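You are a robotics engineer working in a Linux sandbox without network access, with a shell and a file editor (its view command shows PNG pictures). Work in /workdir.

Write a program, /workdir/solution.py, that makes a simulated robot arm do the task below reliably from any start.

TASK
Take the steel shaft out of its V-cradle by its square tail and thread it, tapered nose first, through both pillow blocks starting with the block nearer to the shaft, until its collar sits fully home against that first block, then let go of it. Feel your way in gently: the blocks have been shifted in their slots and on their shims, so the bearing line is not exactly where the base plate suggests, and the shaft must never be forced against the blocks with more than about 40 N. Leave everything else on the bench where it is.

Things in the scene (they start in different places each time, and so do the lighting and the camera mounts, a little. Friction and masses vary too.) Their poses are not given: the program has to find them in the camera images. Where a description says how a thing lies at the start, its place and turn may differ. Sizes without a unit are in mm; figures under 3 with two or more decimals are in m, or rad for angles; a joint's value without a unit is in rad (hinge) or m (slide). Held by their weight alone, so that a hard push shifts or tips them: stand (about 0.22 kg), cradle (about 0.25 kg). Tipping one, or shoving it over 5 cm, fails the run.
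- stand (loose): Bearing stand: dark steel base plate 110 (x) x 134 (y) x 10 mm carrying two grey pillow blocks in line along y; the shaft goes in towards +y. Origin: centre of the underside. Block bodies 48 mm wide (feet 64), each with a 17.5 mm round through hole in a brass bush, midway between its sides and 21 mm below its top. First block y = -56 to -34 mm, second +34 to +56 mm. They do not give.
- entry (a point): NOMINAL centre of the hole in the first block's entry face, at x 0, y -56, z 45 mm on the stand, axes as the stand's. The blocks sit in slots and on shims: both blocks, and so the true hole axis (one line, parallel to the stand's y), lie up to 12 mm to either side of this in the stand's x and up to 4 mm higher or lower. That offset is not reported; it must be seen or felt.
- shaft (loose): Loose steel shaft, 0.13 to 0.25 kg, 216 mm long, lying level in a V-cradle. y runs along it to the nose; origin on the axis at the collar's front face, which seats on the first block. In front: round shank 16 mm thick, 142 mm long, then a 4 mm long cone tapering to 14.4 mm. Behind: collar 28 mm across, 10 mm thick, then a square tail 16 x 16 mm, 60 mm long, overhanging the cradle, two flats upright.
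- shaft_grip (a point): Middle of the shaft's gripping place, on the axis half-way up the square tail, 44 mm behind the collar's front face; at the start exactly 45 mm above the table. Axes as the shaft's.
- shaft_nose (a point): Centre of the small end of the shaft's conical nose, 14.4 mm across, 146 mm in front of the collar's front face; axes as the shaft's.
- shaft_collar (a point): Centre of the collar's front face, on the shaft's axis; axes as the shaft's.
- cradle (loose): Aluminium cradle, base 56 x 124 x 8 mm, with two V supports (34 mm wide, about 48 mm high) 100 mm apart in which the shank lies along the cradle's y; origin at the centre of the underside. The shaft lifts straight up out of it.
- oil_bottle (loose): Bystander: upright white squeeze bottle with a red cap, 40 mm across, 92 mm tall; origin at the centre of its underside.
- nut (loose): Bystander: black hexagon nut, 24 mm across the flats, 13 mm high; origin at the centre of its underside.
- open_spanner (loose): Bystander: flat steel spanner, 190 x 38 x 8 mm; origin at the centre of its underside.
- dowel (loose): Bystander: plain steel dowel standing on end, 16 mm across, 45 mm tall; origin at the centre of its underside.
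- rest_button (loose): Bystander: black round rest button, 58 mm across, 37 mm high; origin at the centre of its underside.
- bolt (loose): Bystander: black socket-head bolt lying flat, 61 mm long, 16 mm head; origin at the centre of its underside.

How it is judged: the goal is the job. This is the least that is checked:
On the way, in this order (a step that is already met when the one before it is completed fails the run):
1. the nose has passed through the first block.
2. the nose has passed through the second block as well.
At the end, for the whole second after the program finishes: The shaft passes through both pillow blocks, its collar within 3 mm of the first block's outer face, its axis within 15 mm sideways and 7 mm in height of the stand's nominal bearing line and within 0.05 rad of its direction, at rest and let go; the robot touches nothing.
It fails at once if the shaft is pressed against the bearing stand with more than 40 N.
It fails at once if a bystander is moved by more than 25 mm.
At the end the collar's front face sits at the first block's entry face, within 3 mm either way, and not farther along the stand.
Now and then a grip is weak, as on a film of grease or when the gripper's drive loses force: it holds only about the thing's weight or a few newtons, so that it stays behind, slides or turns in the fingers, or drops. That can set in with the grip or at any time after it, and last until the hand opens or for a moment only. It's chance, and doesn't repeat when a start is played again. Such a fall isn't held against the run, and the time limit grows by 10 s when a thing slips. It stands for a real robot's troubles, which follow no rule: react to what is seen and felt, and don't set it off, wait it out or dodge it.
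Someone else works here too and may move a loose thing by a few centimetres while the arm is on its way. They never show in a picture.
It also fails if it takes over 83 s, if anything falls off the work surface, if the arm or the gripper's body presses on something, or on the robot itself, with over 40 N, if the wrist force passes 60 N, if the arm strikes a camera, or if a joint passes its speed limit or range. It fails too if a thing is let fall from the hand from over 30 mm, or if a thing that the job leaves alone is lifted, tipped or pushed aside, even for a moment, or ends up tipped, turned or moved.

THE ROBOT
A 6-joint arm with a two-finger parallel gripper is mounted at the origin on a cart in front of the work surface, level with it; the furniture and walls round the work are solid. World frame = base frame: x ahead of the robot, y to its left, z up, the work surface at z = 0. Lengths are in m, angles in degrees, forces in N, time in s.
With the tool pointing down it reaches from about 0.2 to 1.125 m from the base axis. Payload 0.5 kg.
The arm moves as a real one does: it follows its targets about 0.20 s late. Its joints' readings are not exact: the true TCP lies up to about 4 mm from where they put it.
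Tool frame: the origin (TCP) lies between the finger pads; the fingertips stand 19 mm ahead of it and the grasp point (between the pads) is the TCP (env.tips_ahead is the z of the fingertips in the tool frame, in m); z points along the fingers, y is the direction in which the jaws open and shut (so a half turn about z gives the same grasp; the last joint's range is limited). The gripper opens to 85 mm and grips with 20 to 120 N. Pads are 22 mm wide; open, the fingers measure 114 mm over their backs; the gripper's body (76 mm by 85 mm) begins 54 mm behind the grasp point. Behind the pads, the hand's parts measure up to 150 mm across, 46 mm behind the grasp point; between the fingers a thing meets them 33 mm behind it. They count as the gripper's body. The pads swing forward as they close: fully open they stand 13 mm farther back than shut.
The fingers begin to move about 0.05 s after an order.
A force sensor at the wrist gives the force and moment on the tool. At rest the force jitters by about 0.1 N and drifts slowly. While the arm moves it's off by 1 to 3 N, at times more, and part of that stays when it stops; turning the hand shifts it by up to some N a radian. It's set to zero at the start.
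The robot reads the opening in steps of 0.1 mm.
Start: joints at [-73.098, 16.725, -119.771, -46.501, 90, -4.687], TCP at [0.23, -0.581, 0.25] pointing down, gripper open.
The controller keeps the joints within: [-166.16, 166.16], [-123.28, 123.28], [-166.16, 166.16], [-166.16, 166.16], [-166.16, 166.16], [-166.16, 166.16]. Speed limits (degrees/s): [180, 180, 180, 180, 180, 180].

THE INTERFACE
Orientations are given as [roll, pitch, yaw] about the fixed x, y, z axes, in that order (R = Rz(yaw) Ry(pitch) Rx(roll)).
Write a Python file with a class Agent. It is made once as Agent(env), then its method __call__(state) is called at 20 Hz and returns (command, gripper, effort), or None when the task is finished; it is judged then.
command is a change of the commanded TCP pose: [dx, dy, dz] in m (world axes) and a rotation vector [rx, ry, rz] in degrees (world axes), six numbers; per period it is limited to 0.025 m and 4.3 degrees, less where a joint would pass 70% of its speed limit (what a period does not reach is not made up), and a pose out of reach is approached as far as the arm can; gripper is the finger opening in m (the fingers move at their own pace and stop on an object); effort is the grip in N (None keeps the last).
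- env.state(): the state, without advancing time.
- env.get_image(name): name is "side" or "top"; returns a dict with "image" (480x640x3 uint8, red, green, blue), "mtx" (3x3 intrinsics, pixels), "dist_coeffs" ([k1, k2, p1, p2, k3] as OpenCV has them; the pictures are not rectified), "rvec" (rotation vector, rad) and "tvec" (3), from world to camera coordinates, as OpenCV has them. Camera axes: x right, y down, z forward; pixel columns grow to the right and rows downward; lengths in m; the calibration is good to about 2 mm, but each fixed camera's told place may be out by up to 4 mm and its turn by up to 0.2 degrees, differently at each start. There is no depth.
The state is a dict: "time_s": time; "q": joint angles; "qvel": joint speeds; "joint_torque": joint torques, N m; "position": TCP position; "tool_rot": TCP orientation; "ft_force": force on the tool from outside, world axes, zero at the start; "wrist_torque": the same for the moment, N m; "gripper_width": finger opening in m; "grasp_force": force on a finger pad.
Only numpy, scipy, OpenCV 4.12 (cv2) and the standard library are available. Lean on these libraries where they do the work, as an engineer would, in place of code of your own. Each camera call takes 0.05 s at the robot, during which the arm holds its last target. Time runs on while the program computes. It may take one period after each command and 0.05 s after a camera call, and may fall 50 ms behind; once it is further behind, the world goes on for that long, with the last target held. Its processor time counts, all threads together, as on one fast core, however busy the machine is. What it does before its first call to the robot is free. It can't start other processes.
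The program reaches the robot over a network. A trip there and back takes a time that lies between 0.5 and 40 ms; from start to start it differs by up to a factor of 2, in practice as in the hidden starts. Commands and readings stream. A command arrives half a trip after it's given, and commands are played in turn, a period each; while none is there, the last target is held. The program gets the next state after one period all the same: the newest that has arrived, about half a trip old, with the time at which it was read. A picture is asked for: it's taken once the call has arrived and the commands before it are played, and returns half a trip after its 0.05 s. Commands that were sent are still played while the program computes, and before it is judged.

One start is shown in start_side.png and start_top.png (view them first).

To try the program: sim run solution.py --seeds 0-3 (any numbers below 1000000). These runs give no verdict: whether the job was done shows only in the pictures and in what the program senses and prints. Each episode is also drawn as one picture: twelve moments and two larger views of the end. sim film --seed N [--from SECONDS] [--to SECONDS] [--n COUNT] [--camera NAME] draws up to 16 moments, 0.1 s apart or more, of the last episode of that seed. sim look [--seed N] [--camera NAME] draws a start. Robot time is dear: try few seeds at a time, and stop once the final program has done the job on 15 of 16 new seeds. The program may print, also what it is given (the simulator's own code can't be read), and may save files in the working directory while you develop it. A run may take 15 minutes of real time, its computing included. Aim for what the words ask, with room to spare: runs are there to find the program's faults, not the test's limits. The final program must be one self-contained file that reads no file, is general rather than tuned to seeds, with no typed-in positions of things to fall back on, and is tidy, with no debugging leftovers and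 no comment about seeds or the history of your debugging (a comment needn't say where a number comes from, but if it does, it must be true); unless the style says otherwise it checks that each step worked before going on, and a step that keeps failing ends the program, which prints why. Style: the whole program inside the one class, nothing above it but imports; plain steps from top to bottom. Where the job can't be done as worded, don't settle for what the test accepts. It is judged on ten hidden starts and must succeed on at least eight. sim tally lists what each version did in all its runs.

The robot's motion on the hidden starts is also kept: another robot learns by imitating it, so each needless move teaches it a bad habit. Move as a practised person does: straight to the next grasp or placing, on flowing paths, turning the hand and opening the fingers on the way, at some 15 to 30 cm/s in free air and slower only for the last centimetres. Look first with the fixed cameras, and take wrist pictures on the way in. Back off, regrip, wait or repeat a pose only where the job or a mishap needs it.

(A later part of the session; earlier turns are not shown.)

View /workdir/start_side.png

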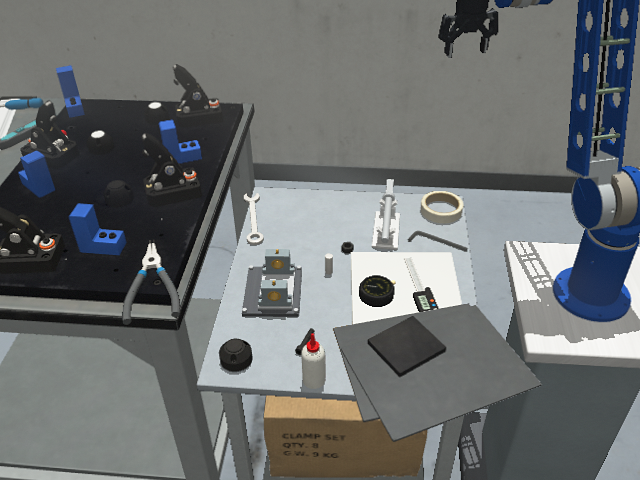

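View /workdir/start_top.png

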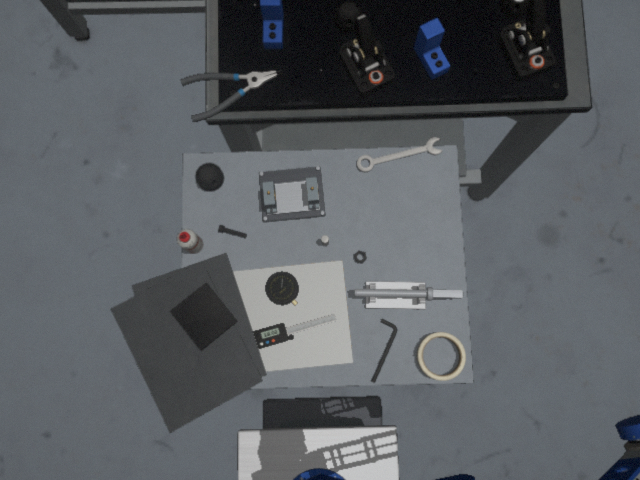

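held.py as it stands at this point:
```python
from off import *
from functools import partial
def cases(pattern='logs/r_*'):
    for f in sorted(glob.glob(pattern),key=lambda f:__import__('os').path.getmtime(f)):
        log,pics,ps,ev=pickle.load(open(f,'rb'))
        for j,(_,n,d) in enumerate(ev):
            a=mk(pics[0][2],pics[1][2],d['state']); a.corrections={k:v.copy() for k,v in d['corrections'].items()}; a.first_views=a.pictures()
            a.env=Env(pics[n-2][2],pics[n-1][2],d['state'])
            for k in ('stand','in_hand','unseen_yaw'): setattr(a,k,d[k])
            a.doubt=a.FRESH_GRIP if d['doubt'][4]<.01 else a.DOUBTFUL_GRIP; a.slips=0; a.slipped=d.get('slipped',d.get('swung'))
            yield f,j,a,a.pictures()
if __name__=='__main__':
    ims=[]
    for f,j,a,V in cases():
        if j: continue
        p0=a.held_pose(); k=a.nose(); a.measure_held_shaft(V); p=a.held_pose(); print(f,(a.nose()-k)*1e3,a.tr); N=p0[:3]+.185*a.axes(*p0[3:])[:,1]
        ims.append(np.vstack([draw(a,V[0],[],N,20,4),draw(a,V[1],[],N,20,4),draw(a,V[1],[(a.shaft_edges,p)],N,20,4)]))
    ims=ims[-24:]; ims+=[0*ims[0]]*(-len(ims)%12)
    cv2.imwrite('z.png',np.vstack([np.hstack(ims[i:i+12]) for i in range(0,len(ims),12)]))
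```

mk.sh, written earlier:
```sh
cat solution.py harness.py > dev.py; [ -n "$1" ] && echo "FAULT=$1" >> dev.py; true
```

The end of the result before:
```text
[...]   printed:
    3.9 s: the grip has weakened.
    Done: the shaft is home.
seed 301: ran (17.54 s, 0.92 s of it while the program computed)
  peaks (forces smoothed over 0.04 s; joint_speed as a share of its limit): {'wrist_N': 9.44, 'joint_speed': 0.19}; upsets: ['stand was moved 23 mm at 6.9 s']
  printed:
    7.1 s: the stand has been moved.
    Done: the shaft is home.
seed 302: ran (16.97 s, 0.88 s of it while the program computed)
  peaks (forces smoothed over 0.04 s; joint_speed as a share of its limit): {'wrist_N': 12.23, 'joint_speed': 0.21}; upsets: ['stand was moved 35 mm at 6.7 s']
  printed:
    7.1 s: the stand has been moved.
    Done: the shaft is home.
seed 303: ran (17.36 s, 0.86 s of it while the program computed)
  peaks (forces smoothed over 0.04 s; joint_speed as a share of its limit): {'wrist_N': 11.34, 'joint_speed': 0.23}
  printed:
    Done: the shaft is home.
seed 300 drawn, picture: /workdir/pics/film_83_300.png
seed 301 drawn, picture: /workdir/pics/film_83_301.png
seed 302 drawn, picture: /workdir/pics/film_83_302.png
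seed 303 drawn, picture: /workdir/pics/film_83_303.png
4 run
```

```bash
cd /workdir && sim run solution.py --seeds 304-309
```

```text
seed 304: ran (21.78 s, 1.13 s of it while the program computed)
  peaks (forces smoothed over 0.04 s; joint_speed as a share of its limit): {'wrist_N': 16.24, 'joint_speed': 0.26}
  printed:
    4.2 s: the grip has weakened.
    Done: the shaft is home.
seed 305: ran (16.22 s, 0.98 s of it while the program computed)
  peaks (forces smoothed over 0.04 s; joint_speed as a share of its limit): {'wrist_N': 9.44, 'joint_speed': 0.23}; upsets: ['stand was moved 32 mm at 5.5 s']
  printed:
    Done: the shaft is home.
seed 306: ran (16.17 s, 0.99 s of it while the program computed)
  peaks (forces smoothed over 0.04 s; joint_speed as a share of its limit): {'wrist_N': 10.17, 'joint_speed': 0.21}; upsets: ['stand was moved 31 mm at 5.1 s']
  printed:
    Done: the shaft is home.
seed 307: ran (15.98 s, 0.81 s of it while the program computed)
  peaks (forces smoothed over 0.04 s; joint_speed as a share of its limit): {'wrist_N': 10.05, 'joint_speed': 0.28}
  printed:
    Done: the shaft is home.
seed 308: ran (24.09 s, 1.23 s of it while the program computed)
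  peaks (forces smoothed over 0.04 s; joint_speed as a share of its limit): {'wrist_N': 19.63, 'joint_speed': 0.27}; upsets: ['stand was moved 21 mm at 13.0 s']
  printed:
    4.5 s: the grip has weakened.
    13.3 s: the stand has been moved.
    Done: the shaft is home.
seed 309: ran (15.81 s, 0.78 s of it while the program computed)
  peaks (forces smoothed over 0.04 s; joint_speed as a share of its limit): {'wrist_N': 12.65, 'joint_speed': 0.2}
  printed:
    Done: the shaft is home.
seed 304 drawn, picture: /workdir/pics/film_89_304.png
seed 305 drawn, picture: /workdir/pics/film_89_305.png
seed 306 drawn, picture: /workdir/pics/film_89_306.png
seed 307 drawn, picture: /workdir/pics/film_89_307.png
seed 308 drawn, picture: /workdir/pics/film_89_308.png
seed 309 drawn, picture: /workdir/pics/film_89_309.png
6 run
```

```bash
cd /workdir && sim run solution.py --seeds 310-315; sim tally | tail -2
```

View /workdir/pics/film_89_308.png

```text
seed 310: ran (15.98 s, 0.8 s of it while the program computed)
  peaks (forces smoothed over 0.04 s; joint_speed as a share of its limit): {'wrist_N': 10.02, 'joint_speed': 0.26}
  printed:
    Done: the shaft is home.
seed 311: ran (51.53 s, 9.57 s of it while the program computed)
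  peaks (forces smoothed over 0.04 s; joint_speed as a share of its limit): {'wrist_N': 4.83, 'joint_speed': 0.2}
  printed:
    5.8 s: the shaft seems to have slipped.
    7.3 s: the shaft seems to have slipped.
    17.7 s: the fingers have no proper hold of the tail.
    25.4 s: the shaft seems to have slipped.
    26.8 s: the shaft seems to have slipped.
    38.2 s: the shaft seems to have slipped.
    39.6 s: the shaft seems to have slipped.
    50.2 s: the fingers have no proper hold of the tail.
    Stopped: too many mishaps.
seed 312: ran (17.82 s, 0.79 s of it while the program computed)
  peaks (forces smoothed over 0.04 s; joint_speed as a share of its limit): {'wrist_N': 9.76, 'joint_speed': 0.26}
  printed:
    3.9 s: the grip has weakened.
    4.8 s: the grip has weakened.
    Done: the shaft is home.
seed 313: ran (18.57 s, 1.07 s of it while the program computed)
  peaks (forces smoothed over 0.04 s; joint_speed as a share of its limit): {'wrist_N': 10.83, 'joint_speed': 0.18}; upsets: ['stand was moved 16 mm at 7.4 s']
  printed:
    4.3 s: the shaft seems to have slipped.
    Done: the shaft is home.
seed 314: ran (17.06 s, 0.78 s of it while the program computed)
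  peaks (forces smoothed over 0.04 s; joint_speed as a share of its limit): {'wrist_N': 7.72, 'joint_speed': 0.22}
  printed:
    3.8 s: the grip has weakened.
    Done: the shaft is home.
seed 315: ran (16.12 s, 0.78 s of it while the program computed)
  peaks (forces smoothed over 0.04 s; joint_speed as a share of its limit): {'wrist_N': 8.84, 'joint_speed': 0.25}
  printed:
    Done: the shaft is home.
seed 310 drawn, picture: /workdir/pics/film_95_310.png
seed 311 drawn, picture: /workdir/pics/film_95_311.png
seed 312 drawn, picture: /workdir/pics/film_95_312.png
seed 313 drawn, picture: /workdir/pics/film_95_313.png
seed 314 drawn, picture: /workdir/pics/film_95_314.png
seed 315 drawn, picture: /workdir/pics/film_95_315.png
6 run
version 28, solution.py: 8 runs, on seeds 200-207; peak wrist force 10 N, highest fall 0 mm, largest shift of a thing to be left alone 5 mm
version 29, solution.py as it stands: 16 runs, on seeds 300-315; peak wrist force 20 N, highest fall 0 mm, largest shift of a thing to be left alone 64 mm
```

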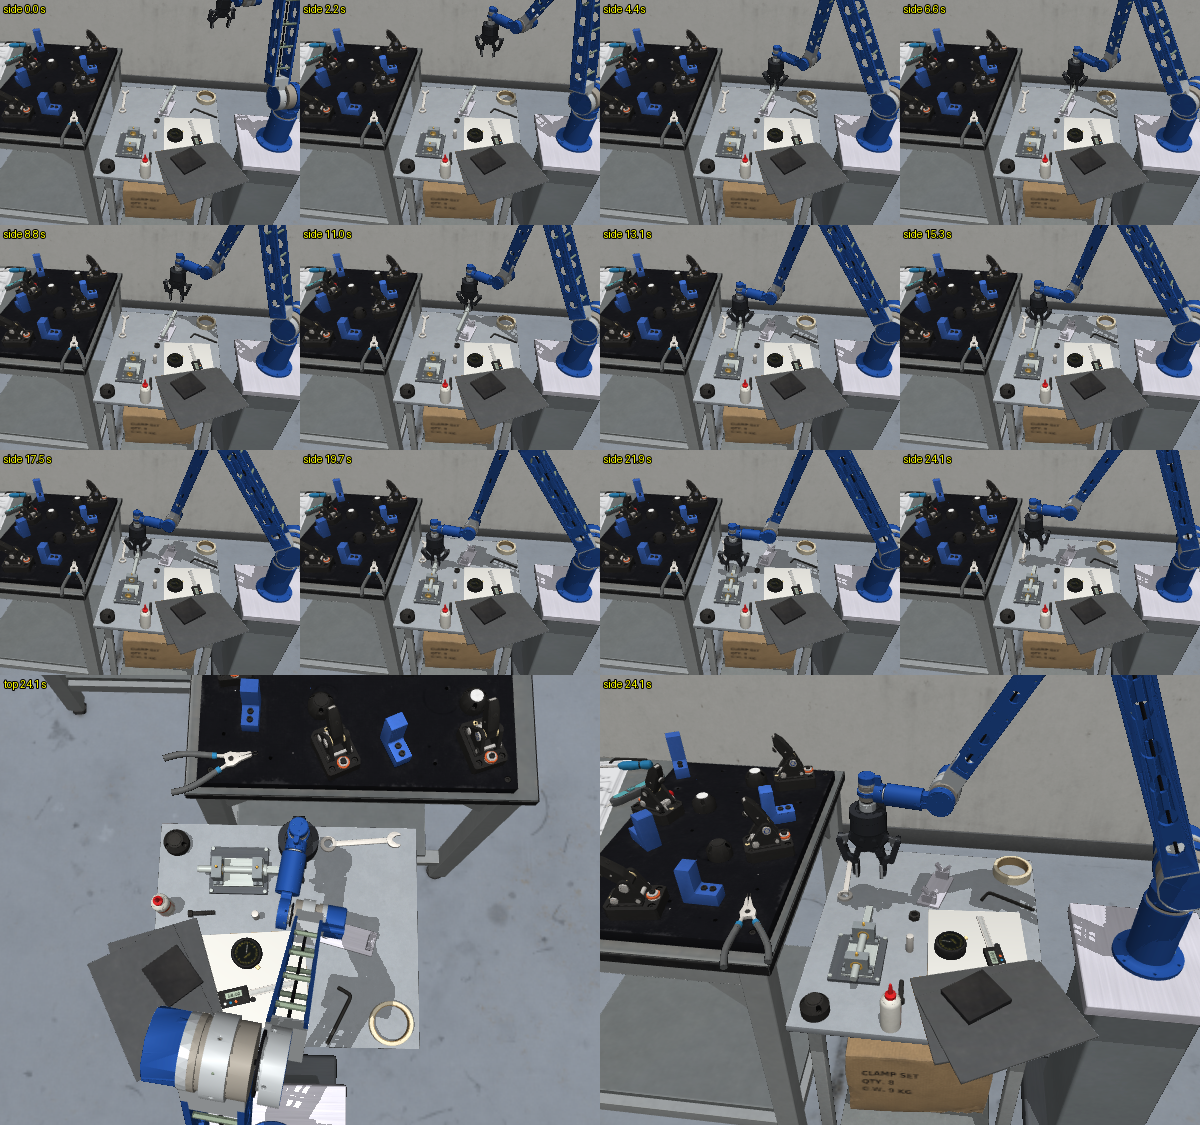

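View /workdir/pics/film_95_311.png

```bash
cd /workdir && bash mk.sh "None; STOP=8.5"; sim run dev.py --seeds 311; L=$(ls -t logs/* | head -1); cat > t20.py <<'E'
from held import *
ims=[]
for f,j,a,V in cases(sys.argv[1]):
    p0=a.held_pose(); sc=[]; a.nose_end_scores=lambda v,p,g=a.nose_end_scores:(lambda r:(sc.append((r.max(),(p[r.argmax()]-p0)*US)),r)[1])(g(v,p))
    try: a.measure_held_shaft(V)
    except Exception as e: print(e)
    p=a.held_pose(); print(j,a.tr,sc); N=p[:3]+.13*a.axes(*p[3:])[:,1]
    ims.append(np.vstack([np.hstack([draw(a,V[1],[],N,40,6),draw(a,V[1],[(a.shaft_edges,p)],N,40,6),draw(a,V[0],[(a.shaft_edges,p)],N,40,6)])]))
cv2.imwrite('z.png',np.vstack(ims))
E
OMP_NUM_THREADS=1 python3 t20.py $L
```

View /workdir/z.png

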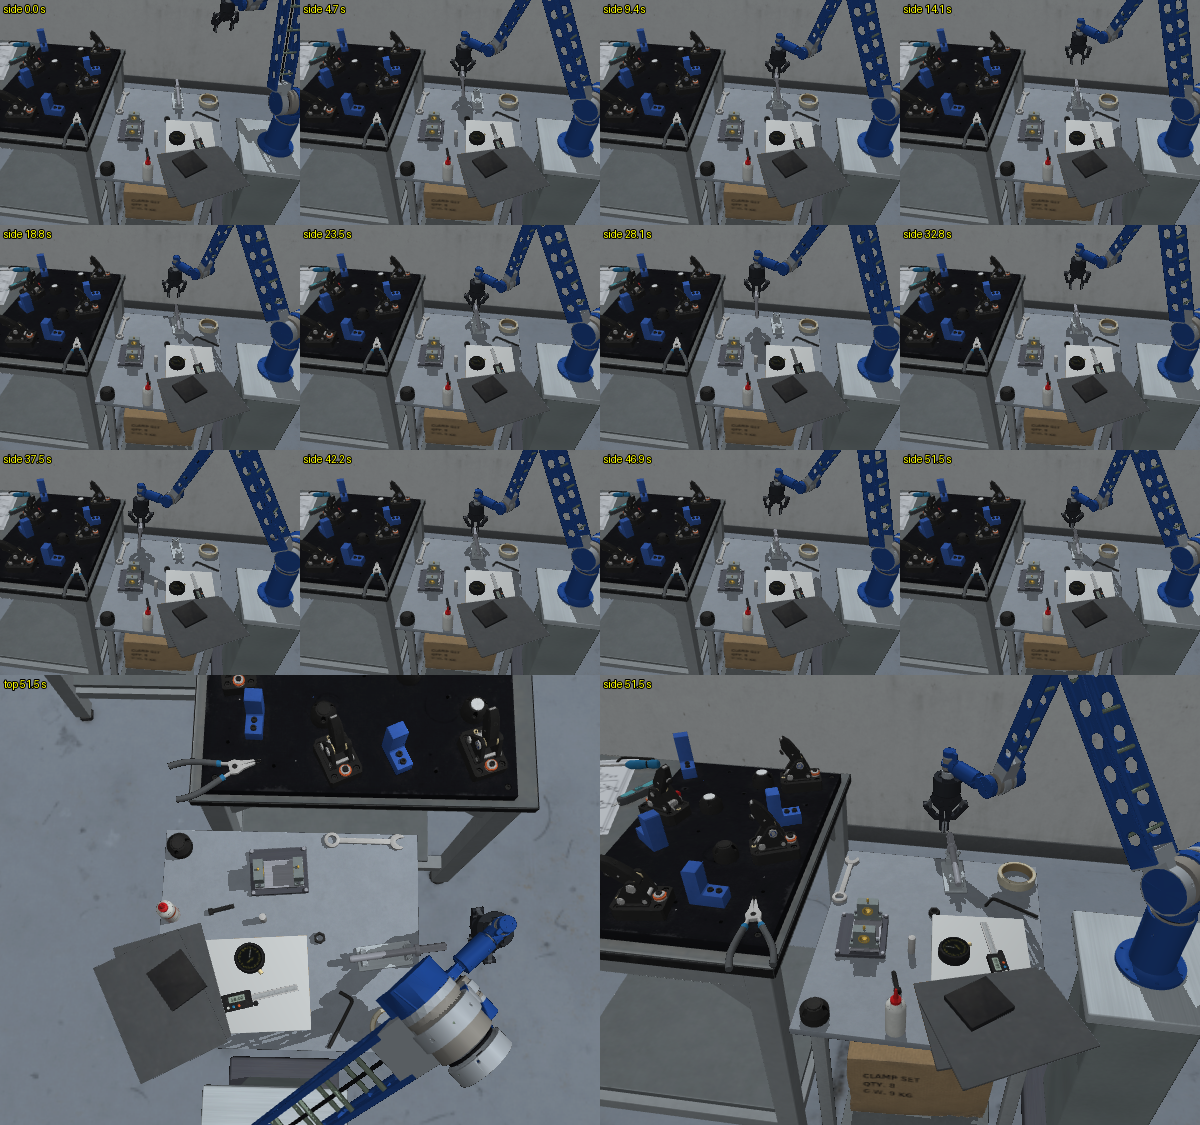

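```text
seed 311: ran (9.86 s, 0.75 s of it while the program computed)
  peaks (forces smoothed over 0.04 s; joint_speed as a share of its limit): {'wrist_N': 4.83, 'joint_speed': 0.2}
  printed:
    5.8 s: the shaft seems to have slipped.
    7.2 s: the shaft seems to have slipped.
       [8.6] harness stop
       logs/r_16270434697.pkl
seed 311 drawn, picture: /workdir/pics/film_96_311.png
1 run
the shaft seems to have slipped
0 [0.29] [(np.float64(0.11619072278573103), array([-14.69,  -1.8 ,   0.  ,   0.  ,   2.58]))]
the shaft seems to have slipped
1 [0.39] [(np.float64(0.21031570719632162), array([-6.59, -0.81,  0.  ,  0.  , -3.44]))]
```

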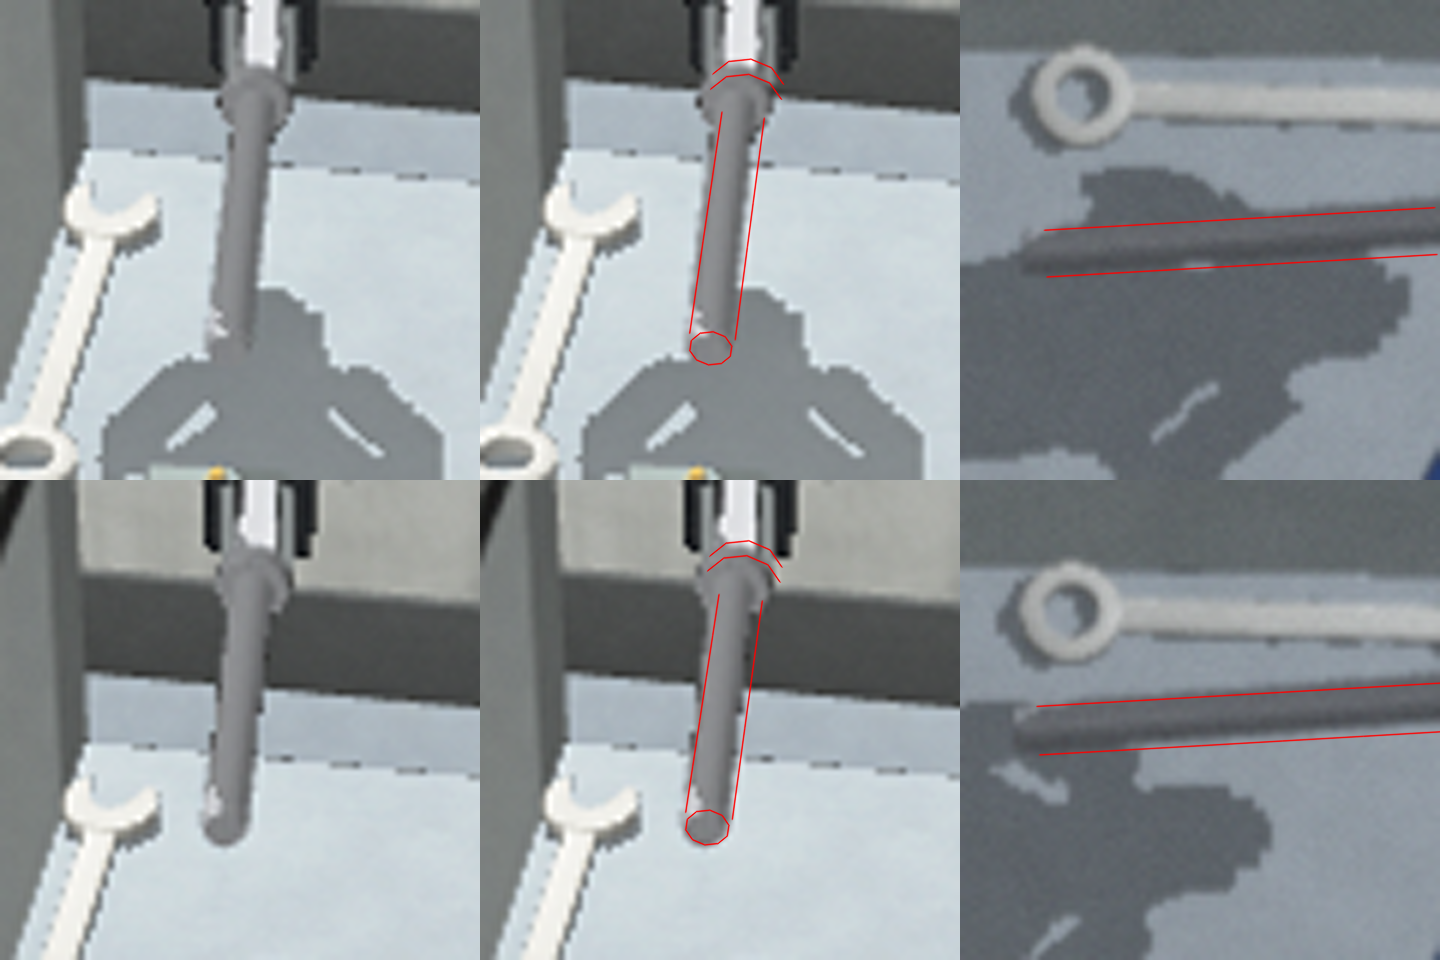

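```bash
cd /workdir && python3 - <<'E'
import cv2,numpy as np,glob
ims=[]
for s in range(300,316):
    f=sorted(glob.glob(f'pics/film_*_{s}.png'))[0]; im=cv2.imread(f)
    c=im[675+150:675+390,600+180:600+450].copy(); c=cv2.resize(c,None,fx=1.5,fy=1.5,interpolation=cv2.INTER_CUBIC); cv2.putText(c,str(s),(5,20),0,.7,(0,255,255),2); ims.append(c)
cv2.imwrite('z.png',np.vstack([np.hstack(ims[i:i+4]) for i in range(0,16,4)]))
E
```

View /workdir/z.png

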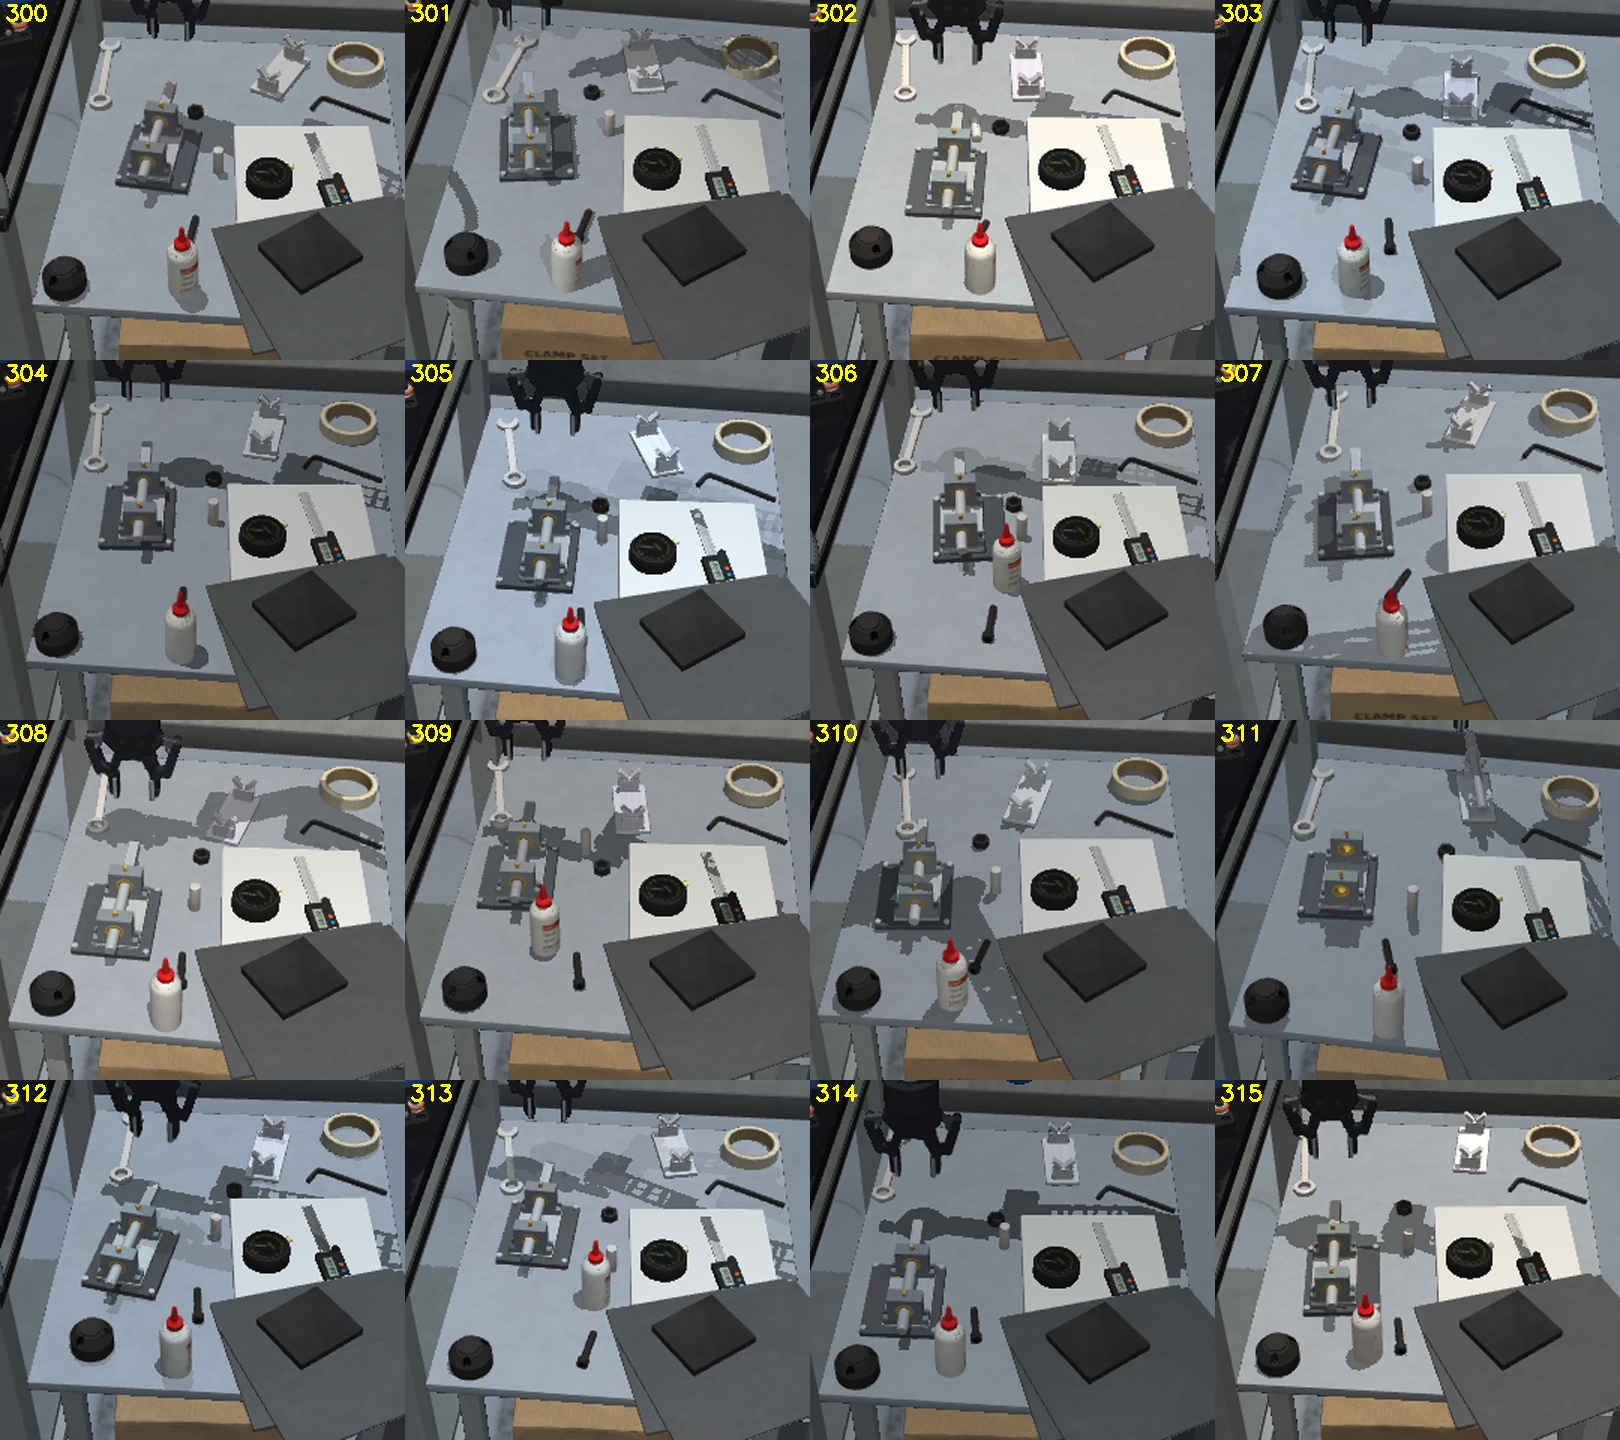

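```bash
cd /workdir && sim film --seed 302 --from 4.4 --to 8.2 --n 4 --camera top; cp $(ls -t pics/* | head -1) a.png; sim film --seed 302 --from 6.4 --to 8.2 --n 4 --camera side; cp $(ls -t pics/* | head -1) b.png; python3 - <<'E'
import cv2,numpy as np
a,b=cv2.imread('a.png'),cv2.imread('b.png'); print(a.shape)
f=cv2.imread('pics/film_83_302.png')
t=lambda im,i,y0,y1,x0,x1: cv2.resize(im[450*(i//2):,600*(i%2):][y0:y1,x0:x1],(450,360),interpolation=cv2.INTER_CUBIC)
cv2.imwrite('z.png',np.vstack([np.hstack([t(a,i,140,300,190,390) for i in range(4)]),np.hstack([t(b,i,160,320,190,390) for i in range(4)]),np.hstack([cv2.resize(f[675:,:600][140:300,190:390],(450,360)),cv2.resize(f[675:,600:][160:320,190:390],(450,360)),cv2.resize(f[80:160,95:195],(450,360)),np.zeros((360,450,3),np.uint8)])]))
E
```

View /workdir/z.png

```text
picture: /workdir/pics/part_4_302.png
picture: /workdir/pics/part_5_302.png
(900, 1200, 3)
```

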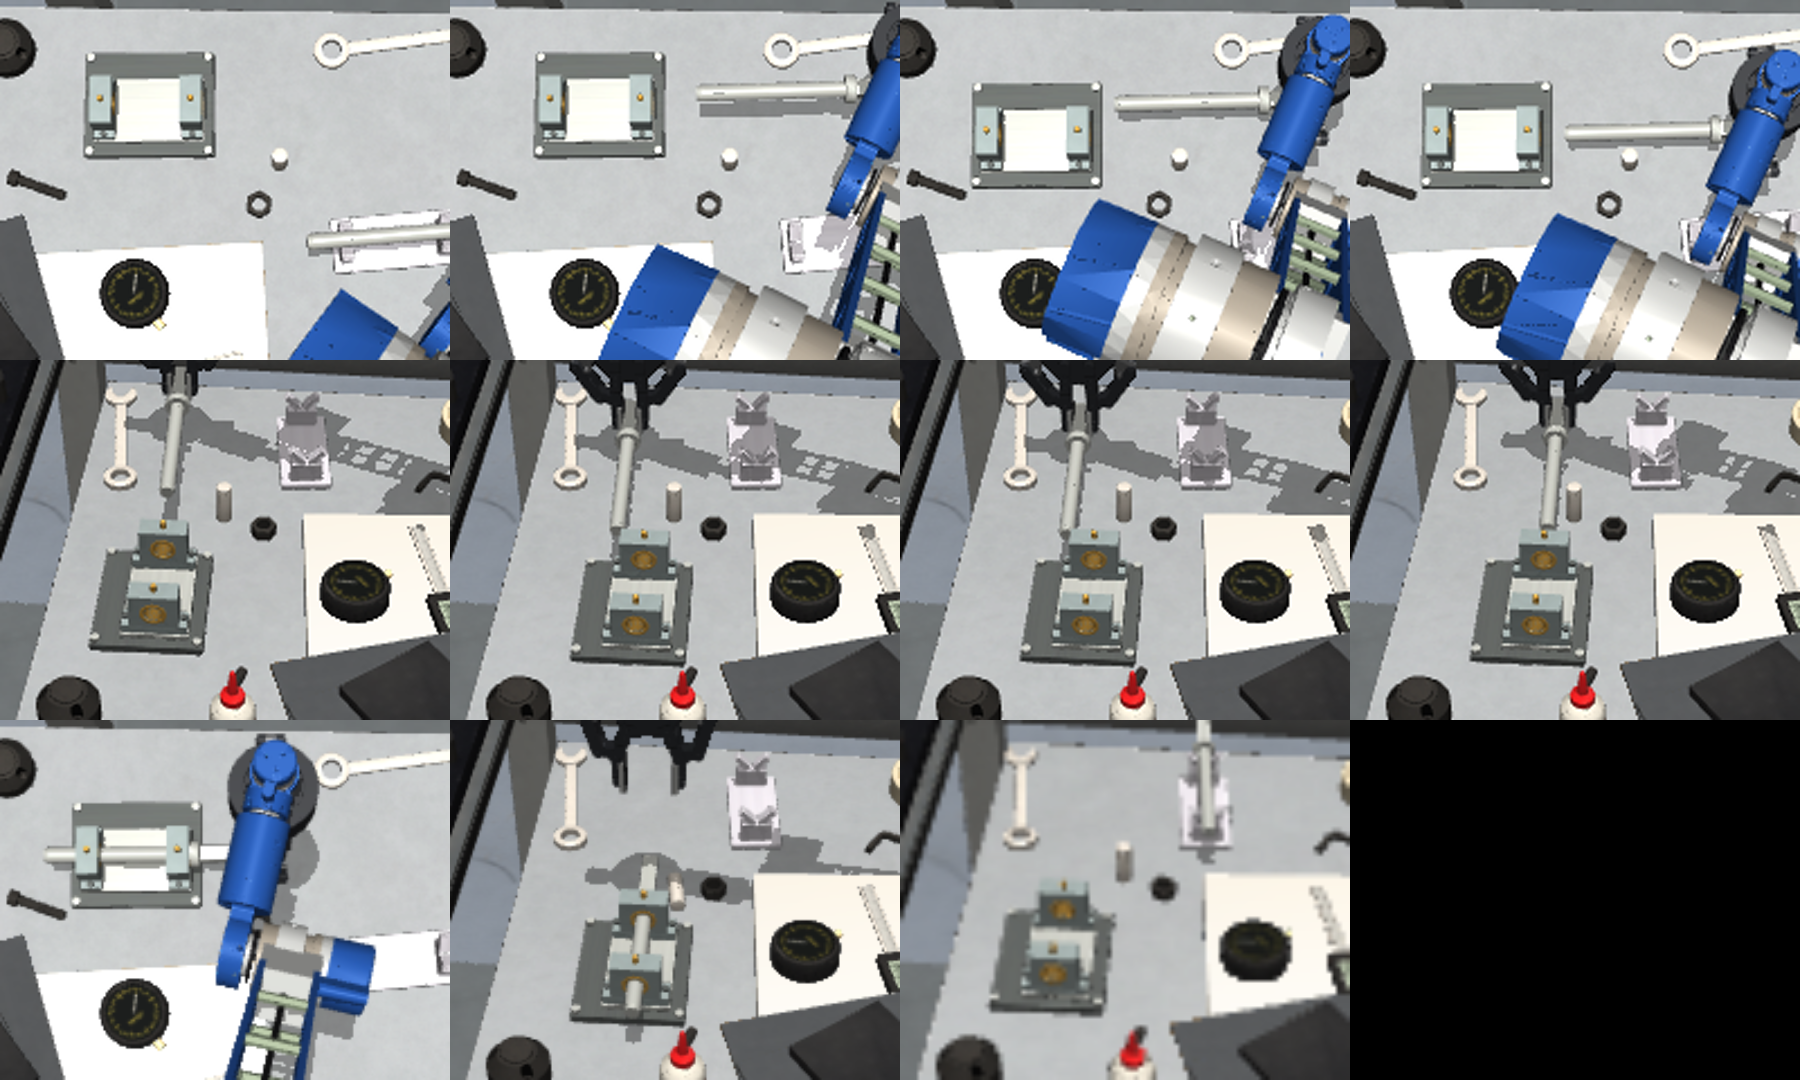

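```bash
cd /workdir && cp solution.py v29.py && cat > t21.py <<'E'
from held import *
for f,j,a,V in cases():
    e=a.held_pose(); k=a.nose(); sl=a.slipped; ih=a.in_hand.copy()
    heading = e[3] - np.arctan(np.sin(e[3] - a.unseen_yaw))
    try: a.measure_held_shaft(V); old=(a.nose()-k)*1e3
    except Exception: old=np.full(3,np.nan)
    places = e[:3] + np.outer(np.arange(-0.008, 0.0081, 0.001), a.axes(heading)[:, 0])
    tl=np.arange(-0.5,0.151,0.005) if sl else np.arange(-0.15, 0.051, 0.005)
    G=np.array([np.r_[p,e[3],e[4]+t] for p in places for t in tl])
    t=time.process_time(); s=a.nose_end_scores(V[1],G); t=time.process_time()-t; un=abs(G[:,4]-e[4])<.013
    b=s.argmax(); u=np.argmax(s-9*~un); far=np.linalg.norm((G-G[b])*[1,1,0,0,.19],axis=1)>.005
    d=lambda i:f"{s[i]:.2f} x{(G[i]-e)[:3]@a.axes(e[3])[:,0]*1e3:5.1f} z{(G[i]-e)[4]*190:6.1f}"
    print(f[-10:],j,int(sl),'old',old[[0,2]],'| best',d(b),'| unturned',d(u),'| 2nd',f"{s[far].max():.2f}",round(t,2))
E
OMP_NUM_THREADS=1 python3 t21.py
```

```text
256935.pkl 0 0 old [-0.07  0.  ] | best 0.55 x  1.0 z   0.0 | unturned 0.55 x  1.0 z   0.0 | 2nd 0.37 0.05
152655.pkl 0 0 old [-1.18 -0.32] | best 0.83 x -1.0 z  -0.9 | unturned 0.83 x -1.0 z  -0.9 | 2nd 0.27 0.06
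862274.pkl 0 0 old [-0.44  0.04] | best 0.58 x -0.9 z   0.0 | unturned 0.58 x -0.9 z   0.0 | 2nd 0.36 0.05
862274.pkl 1 1 old [0.74 0.3 ] | best 0.55 x  0.0 z   0.0 | unturned 0.55 x  0.0 z   0.0 | 2nd 0.49 0.23
862274.pkl 2 0 old [-0.62  1.41] | best 0.55 x -1.0 z   1.0 | unturned 0.55 x -1.0 z   1.0 | 2nd 0.36 0.05
934335.pkl 0 0 old [-0.29  0.03] | best 0.67 x -1.0 z   0.0 | unturned 0.67 x -1.0 z   0.0 | 2nd 0.30 0.05
998576.pkl 0 0 old [-1.27 -0.13] | best 0.51 x -1.9 z   0.0 | unturned 0.51 x -1.9 z   0.0 | 2nd 0.41 0.05
320752.pkl 0 0 old [-1.49  0.05] | best 0.72 x -1.9 z   0.0 | unturned 0.72 x -1.9 z   0.0 | 2nd 0.37 0.05
740287.pkl 0 0 old [-1.29 -0.02] | best 0.75 x -1.8 z   0.0 | unturned 0.75 x -1.8 z   0.0 | 2nd 0.32 0.05
743909.pkl 0 0 old [-1.46 -0.07] | best 0.78 x -2.0 z   0.0 | unturned 0.78 x -2.0 z   0.0 | 2nd 0.32 0.05
057400.pkl 0 0 old [ 0.49 -0.55] | best 0.70 x  0.0 z  -0.9 | unturned 0.70 x  0.0 z  -0.9 | 2nd 0.25 0.05
575007.pkl 0 0 old [-1.35  0.1 ] | best 0.69 x -1.0 z   0.0 | unturned 0.69 x -1.0 z   0.0 | 2nd 0.30 0.05
345792.pkl 0 0 old [0.01 0.66] | best 0.73 x  0.0 z   1.0 | unturned 0.73 x  0.0 z   1.0 | 2nd 0.35 0.05
399164.pkl 0 0 old [-1.45  0.16] | best 0.78 x -2.0 z   0.0 | unturned 0.78 x -2.0 z   0.0 | 2nd 0.36 0.05
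547437.pkl 0 1 old [ -1.52 -49.73] | best 0.90 x -1.8 z -50.3 | unturned 0.22 x  2.8 z  -1.9 | 2nd 0.39 0.17
547437.pkl 1 0 old [-0.34  0.32] | best 0.67 x  0.0 z   0.0 | unturned 0.67 x  0.0 z   0.0 | 2nd 0.29 0.05
547437.pkl 2 0 old [-1.2   0.01] | best 0.69 x -1.8 z   0.0 | unturned 0.69 x -1.8 z   0.0 | 2nd 0.25 0.05
060401.pkl 0 0 old [2.76 0.35] | best 0.39 x -8.0 z -18.0 | unturned 0.39 x  3.0 z   0.0 | 2nd 0.39 0.05
060401.pkl 1 0 old [-0.86 -0.13] | best 0.60 x -0.9 z   0.0 | unturned 0.60 x -0.9 z   0.0 | 2nd 0.41 0.05
132856.pkl 0 0 old [nan nan] | best 0.23 x  8.0 z   8.6 | unturned 0.20 x -5.0 z   1.9 | 2nd 0.23 0.05
132856.pkl 1 0 old [ 0.05 -0.52] | best 0.70 x  0.0 z   0.0 | unturned 0.70 x  0.0 z   0.0 | 2nd 0.24 0.05
401295.pkl 0 0 old [-0.85 -0.01] | best 0.66 x -1.0 z   0.0 | unturned 0.66 x -1.0 z   0.0 | 2nd 0.36 0.05
366974.pkl 0 0 old [ 0.53 -0.61] | best 0.68 x  0.0 z  -0.9 | unturned 0.68 x  0.0 z  -0.9 | 2nd 0.18 0.05
351041.pkl 0 1 old [-0.97  0.67] | best 0.67 x -2.0 z   1.0 | unturned 0.67 x -2.0 z   1.0 | 2nd 0.24 0.19
351041.pkl 1 0 old [-0.45 -0.2 ] | best 0.73 x -1.0 z   0.0 | unturned 0.73 x -1.0 z   0.0 | 2nd 0.32 0.05
500641.pkl 0 1 old [-0.84 -1.86] | best 0.72 x -1.0 z  -1.9 | unturned 0.72 x -1.0 z  -1.9 | 2nd 0.38 0.18
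500641.pkl 1 0 old [-0.14 -0.04] | best 0.59 x  0.0 z   0.0 | unturned 0.59 x  0.0 z   0.0 | 2nd 0.35 0.05
500641.pkl 2 1 old [-0.23  0.3 ] | best 0.73 x -1.0 z   0.0 | unturned 0.73 x -1.0 z   0.0 | 2nd 0.44 0.16
500641.pkl 3 0 old [0.25 0.15] | best 0.57 x  0.0 z   0.0 | unturned 0.57 x  0.0 z   0.0 | 2nd 0.36 0.05
500641.pkl 4 1 old [-0.02  0.1 ] | best 0.77 x  0.0 z   0.0 | unturned 0.77 x  0.0 z   0.0 | 2nd 0.48 0.15
500641.pkl 5 0 old [0.15 0.17] | best 0.55 x  0.0 z   0.0 | unturned 0.55 x  0.0 z   0.0 | 2nd 0.42 0.05
500641.pkl 6 1 old [ 0.14 -0.17] | best 0.66 x  0.0 z   0.0 | unturned 0.66 x  0.0 z   0.0 | 2nd 0.47 0.16
500641.pkl 7 0 old [ 0.02 -0.28] | best 0.49 x  0.0 z   0.0 | unturned 0.49 x  0.0 z   0.0 | 2nd 0.42 0.05
500641.pkl 8 1 old [-0.2  0.1] | best 0.63 x -1.0 z   0.0 | unturned 0.63 x -1.0 z   0.0 | 2nd 0.41 0.16
500641.pkl 9 0 old [ 0.12 -0.08] | best 0.48 x  0.0 z   0.0 | unturned 0.48 x  0.0 z   0.0 | 2nd 0.42 0.05
500641.pkl 10 1 old [-0.38  0.03] | best 0.64 x -1.0 z   0.0 | unturned 0.64 x -1.0 z   0.0 | 2nd 0.50 0.16
500641.pkl 11 0 old [ 0.42 -0.33] | best 0.49 x  0.0 z   0.0 | unturned 0.49 x  0.0 z   0.0 | 2nd 0.41 0.05
182187.pkl 0 1 old [  0.07 -52.58] | best 0.85 x  0.0 z -53.2 | unturned 0.35 x  1.0 z  -1.9 | 2nd 0.49 0.15
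182187.pkl 1 0 old [-0.64  1.12] | best 0.73 x  0.0 z   1.0 | unturned 0.73 x  0.0 z   1.0 | 2nd 0.49 0.04
182187.pkl 2 0 old [-0.68 -0.4 ] | best 0.70 x -1.0 z  -0.9 | unturned 0.70 x -1.0 z  -0.9 | 2nd 0.48 0.04
999215.pkl 0 0 old [-0.49 -0.18] | best 0.74 x -1.0 z   0.0 | unturned 0.74 x -1.0 z   0.0 | 2nd 0.50 0.05
014203.pkl 0 1 old [ -0.13 -49.73] | best 0.78 x  0.0 z -50.3 | unturned 0.38 x  0.0 z   1.9 | 2nd 0.46 0.15
014203.pkl 1 0 old [-0.35  1.51] | best 0.72 x  0.0 z   1.9 | unturned 0.72 x  0.0 z   1.9 | 2nd 0.49 0.05
014203.pkl 2 1 old [-0.28  2.6 ] | best 0.70 x  0.0 z   1.9 | unturned 0.70 x  0.0 z   1.9 | 2nd 0.41 0.15
014203.pkl 3 0 old [-0.21  0.2 ] | best 0.78 x  0.0 z   0.0 | unturned 0.78 x  0.0 z   0.0 | 2nd 0.48 0.04
097386.pkl 0 1 old [  0.53 -47.8 ] | best 0.72 x  1.0 z -48.4 | unturned 0.28 x  1.9 z   1.9 | 2nd 0.55 0.15
097386.pkl 1 0 old [-0.53 -0.85] | best 0.80 x  0.0 z  -0.9 | unturned 0.80 x  0.0 z  -0.9 | 2nd 0.39 0.04
097386.pkl 2 1 old [  0.26 -17.95] | best 0.71 x  0.0 z -18.0 | unturned 0.44 x -3.9 z   1.0 | 2nd 0.45 0.15
097386.pkl 3 0 old [-0.13 -0.23] | best 0.81 x  0.0 z   0.0 | unturned 0.81 x  0.0 z   0.0 | 2nd 0.53 0.05
068113.pkl 0 1 old [  0.55 -47.83] | best 0.71 x  1.0 z -48.4 | unturned 0.28 x  1.9 z   1.9 | 2nd 0.50 0.19
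068113.pkl 1 1 old [ -0.66 -15.64] | best 0.79 x -1.0 z -16.1 | unturned 0.48 x -3.0 z  -1.9 | 2nd 0.48 0.15
068113.pkl 2 0 old [0.04 0.39] | best 0.87 x  0.0 z   0.0 | unturned 0.87 x  0.0 z   0.0 | 2nd 0.43 0.05
068113.pkl 3 0 old [-0.35 -0.36] | best 0.71 x  0.0 z  -0.9 | unturned 0.71 x  0.0 z  -0.9 | 2nd 0.39 0.05
798394.pkl 0 1 old [ -1.84 -50.76] | best 0.65 x -2.0 z -51.3 | unturned 0.18 x  2.0 z  -1.9 | 2nd 0.44 0.16
798394.pkl 1 0 old [-0.17  0.06] | best 0.59 x  0.0 z   0.0 | unturned 0.59 x  0.0 z   0.0 | 2nd 0.31 0.05
798394.pkl 2 0 old [-1.48 -0.49] | best 0.53 x -2.0 z  -1.9 | unturned 0.53 x -2.0 z  -1.9 | 2nd 0.26 0.05
484854.pkl 0 1 old [ -2.39 -46.49] | best 0.63 x -2.9 z -46.5 | unturned 0.29 x -5.9 z  -0.9 | 2nd 0.41 0.15
484854.pkl 1 0 old [0.07 0.91] | best 0.83 x  0.0 z   1.0 | unturned 0.83 x  0.0 z   1.0 | 2nd 0.37 0.05
512892.pkl 0 1 old [-0.05 -0.86] | best 0.76 x  0.0 z  -0.9 | unturned 0.76 x  0.0 z  -0.9 | 2nd 0.40 0.16
512892.pkl 1 0 old [-0.18  0.43] | best 0.59 x  0.0 z   0.0 | unturned 0.59 x  0.0 z   0.0 | 2nd 0.26 0.05
432418.pkl 0 1 old [-0.48 -0.97] | best 0.72 x -1.0 z  -0.9 | unturned 0.72 x -1.0 z  -0.9 | 2nd 0.38 0.16
432418.pkl 1 0 old [-0.3   0.14] | best 0.57 x  0.0 z   0.0 | unturned 0.57 x  0.0 z   0.0 | 2nd 0.38 0.05
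402350.pkl 0 0 old [-1.37 -0.32] | best 0.78 x -1.0 z  -0.9 | unturned 0.78 x -1.0 z  -0.9 | 2nd 0.33 0.05
402350.pkl 1 1 old [ 0.14 -1.09] | best 0.77 x  0.0 z  -0.9 | unturned 0.77 x  0.0 z  -0.9 | 2nd 0.53 0.17
402350.pkl 2 0 old [-0.43  0.37] | best 0.83 x  0.0 z   0.0 | unturned 0.83 x  0.0 z   0.0 | 2nd 0.41 0.05
397981.pkl 0 0 old [-0.26 -0.25] | best 0.62 x -1.0 z  -0.9 | unturned 0.62 x -1.0 z  -0.9 | 2nd 0.42 0.05
397981.pkl 1 1 old [ 0.36 -3.73] | best 0.67 x  0.0 z  -3.8 | unturned 0.27 x  2.0 z  -1.9 | 2nd 0.58 0.17
397981.pkl 2 0 old [0.26 0.12] | best 0.57 x  0.0 z   0.0 | unturned 0.57 x  0.0 z   0.0 | 2nd 0.49 0.05
397981.pkl 3 1 old [-0.1  -0.26] | best 0.59 x  0.0 z   0.0 | unturned 0.59 x  0.0 z   0.0 | 2nd 0.56 0.17
397981.pkl 4 0 old [-0.26  0.51] | best 0.64 x -1.0 z   0.0 | unturned 0.64 x -1.0 z   0.0 | 2nd 0.56 0.05
693473.pkl 0 0 old [-0.27 -0.24] | best 0.62 x -1.0 z  -0.9 | unturned 0.62 x -1.0 z  -0.9 | 2nd 0.41 0.05
082018.pkl 0 0 old [-0.53  0.07] | best 0.78 x -1.0 z   0.0 | unturned 0.78 x -1.0 z   0.0 | 2nd 0.38 0.05
388519.pkl 0 0 old [  4.24 -14.94] | best 0.64 x  4.4 z -15.2 | unturned 0.41 x  4.4 z  -0.9 | 2nd 0.50 0.05
388519.pkl 1 0 old [-0.07 -0.57] | best 0.58 x  0.0 z  -0.9 | unturned 0.58 x  0.0 z  -0.9 | 2nd 0.35 0.05
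124223.pkl 0 0 old [-0.41  0.17] | best 0.72 x -1.0 z   1.0 | unturned 0.72 x -1.0 z   1.0 | 2nd 0.30 0.05
124223.pkl 1 1 old [ 2.97 -1.1 ] | best 0.80 x  3.0 z  -0.9 | unturned 0.80 x  3.0 z  -0.9 | 2nd 0.52 0.21
124223.pkl 2 0 old [2.61 0.21] | best 0.73 x  2.0 z   0.0 | unturned 0.73 x  2.0 z   0.0 | 2nd 0.41 0.05
422007.pkl 0 0 old [-0.41  0.17] | best 0.72 x -1.0 z   1.0 | unturned 0.72 x -1.0 z   1.0 | 2nd 0.30 0.05
422007.pkl 1 1 old [ 2.97 -1.1 ] | best 0.80 x  3.0 z  -0.9 | unturned 0.80 x  3.0 z  -0.9 | 2nd 0.52 0.18
422007.pkl 2 0 old [2.65 0.18] | best 0.73 x  2.0 z   0.0 | unturned 0.73 x  2.0 z   0.0 | 2nd 0.41 0.05
434697.pkl 0 0 old [nan nan] | best 0.39 x  2.0 z  -1.9 | unturned 0.39 x  2.0 z  -1.9 | 2nd 0.20 0.05
434697.pkl 1 1 old [nan nan] | best 0.69 x  1.0 z  -0.9 | unturned 0.69 x  1.0 z  -0.9 | 2nd 0.31 0.16
```

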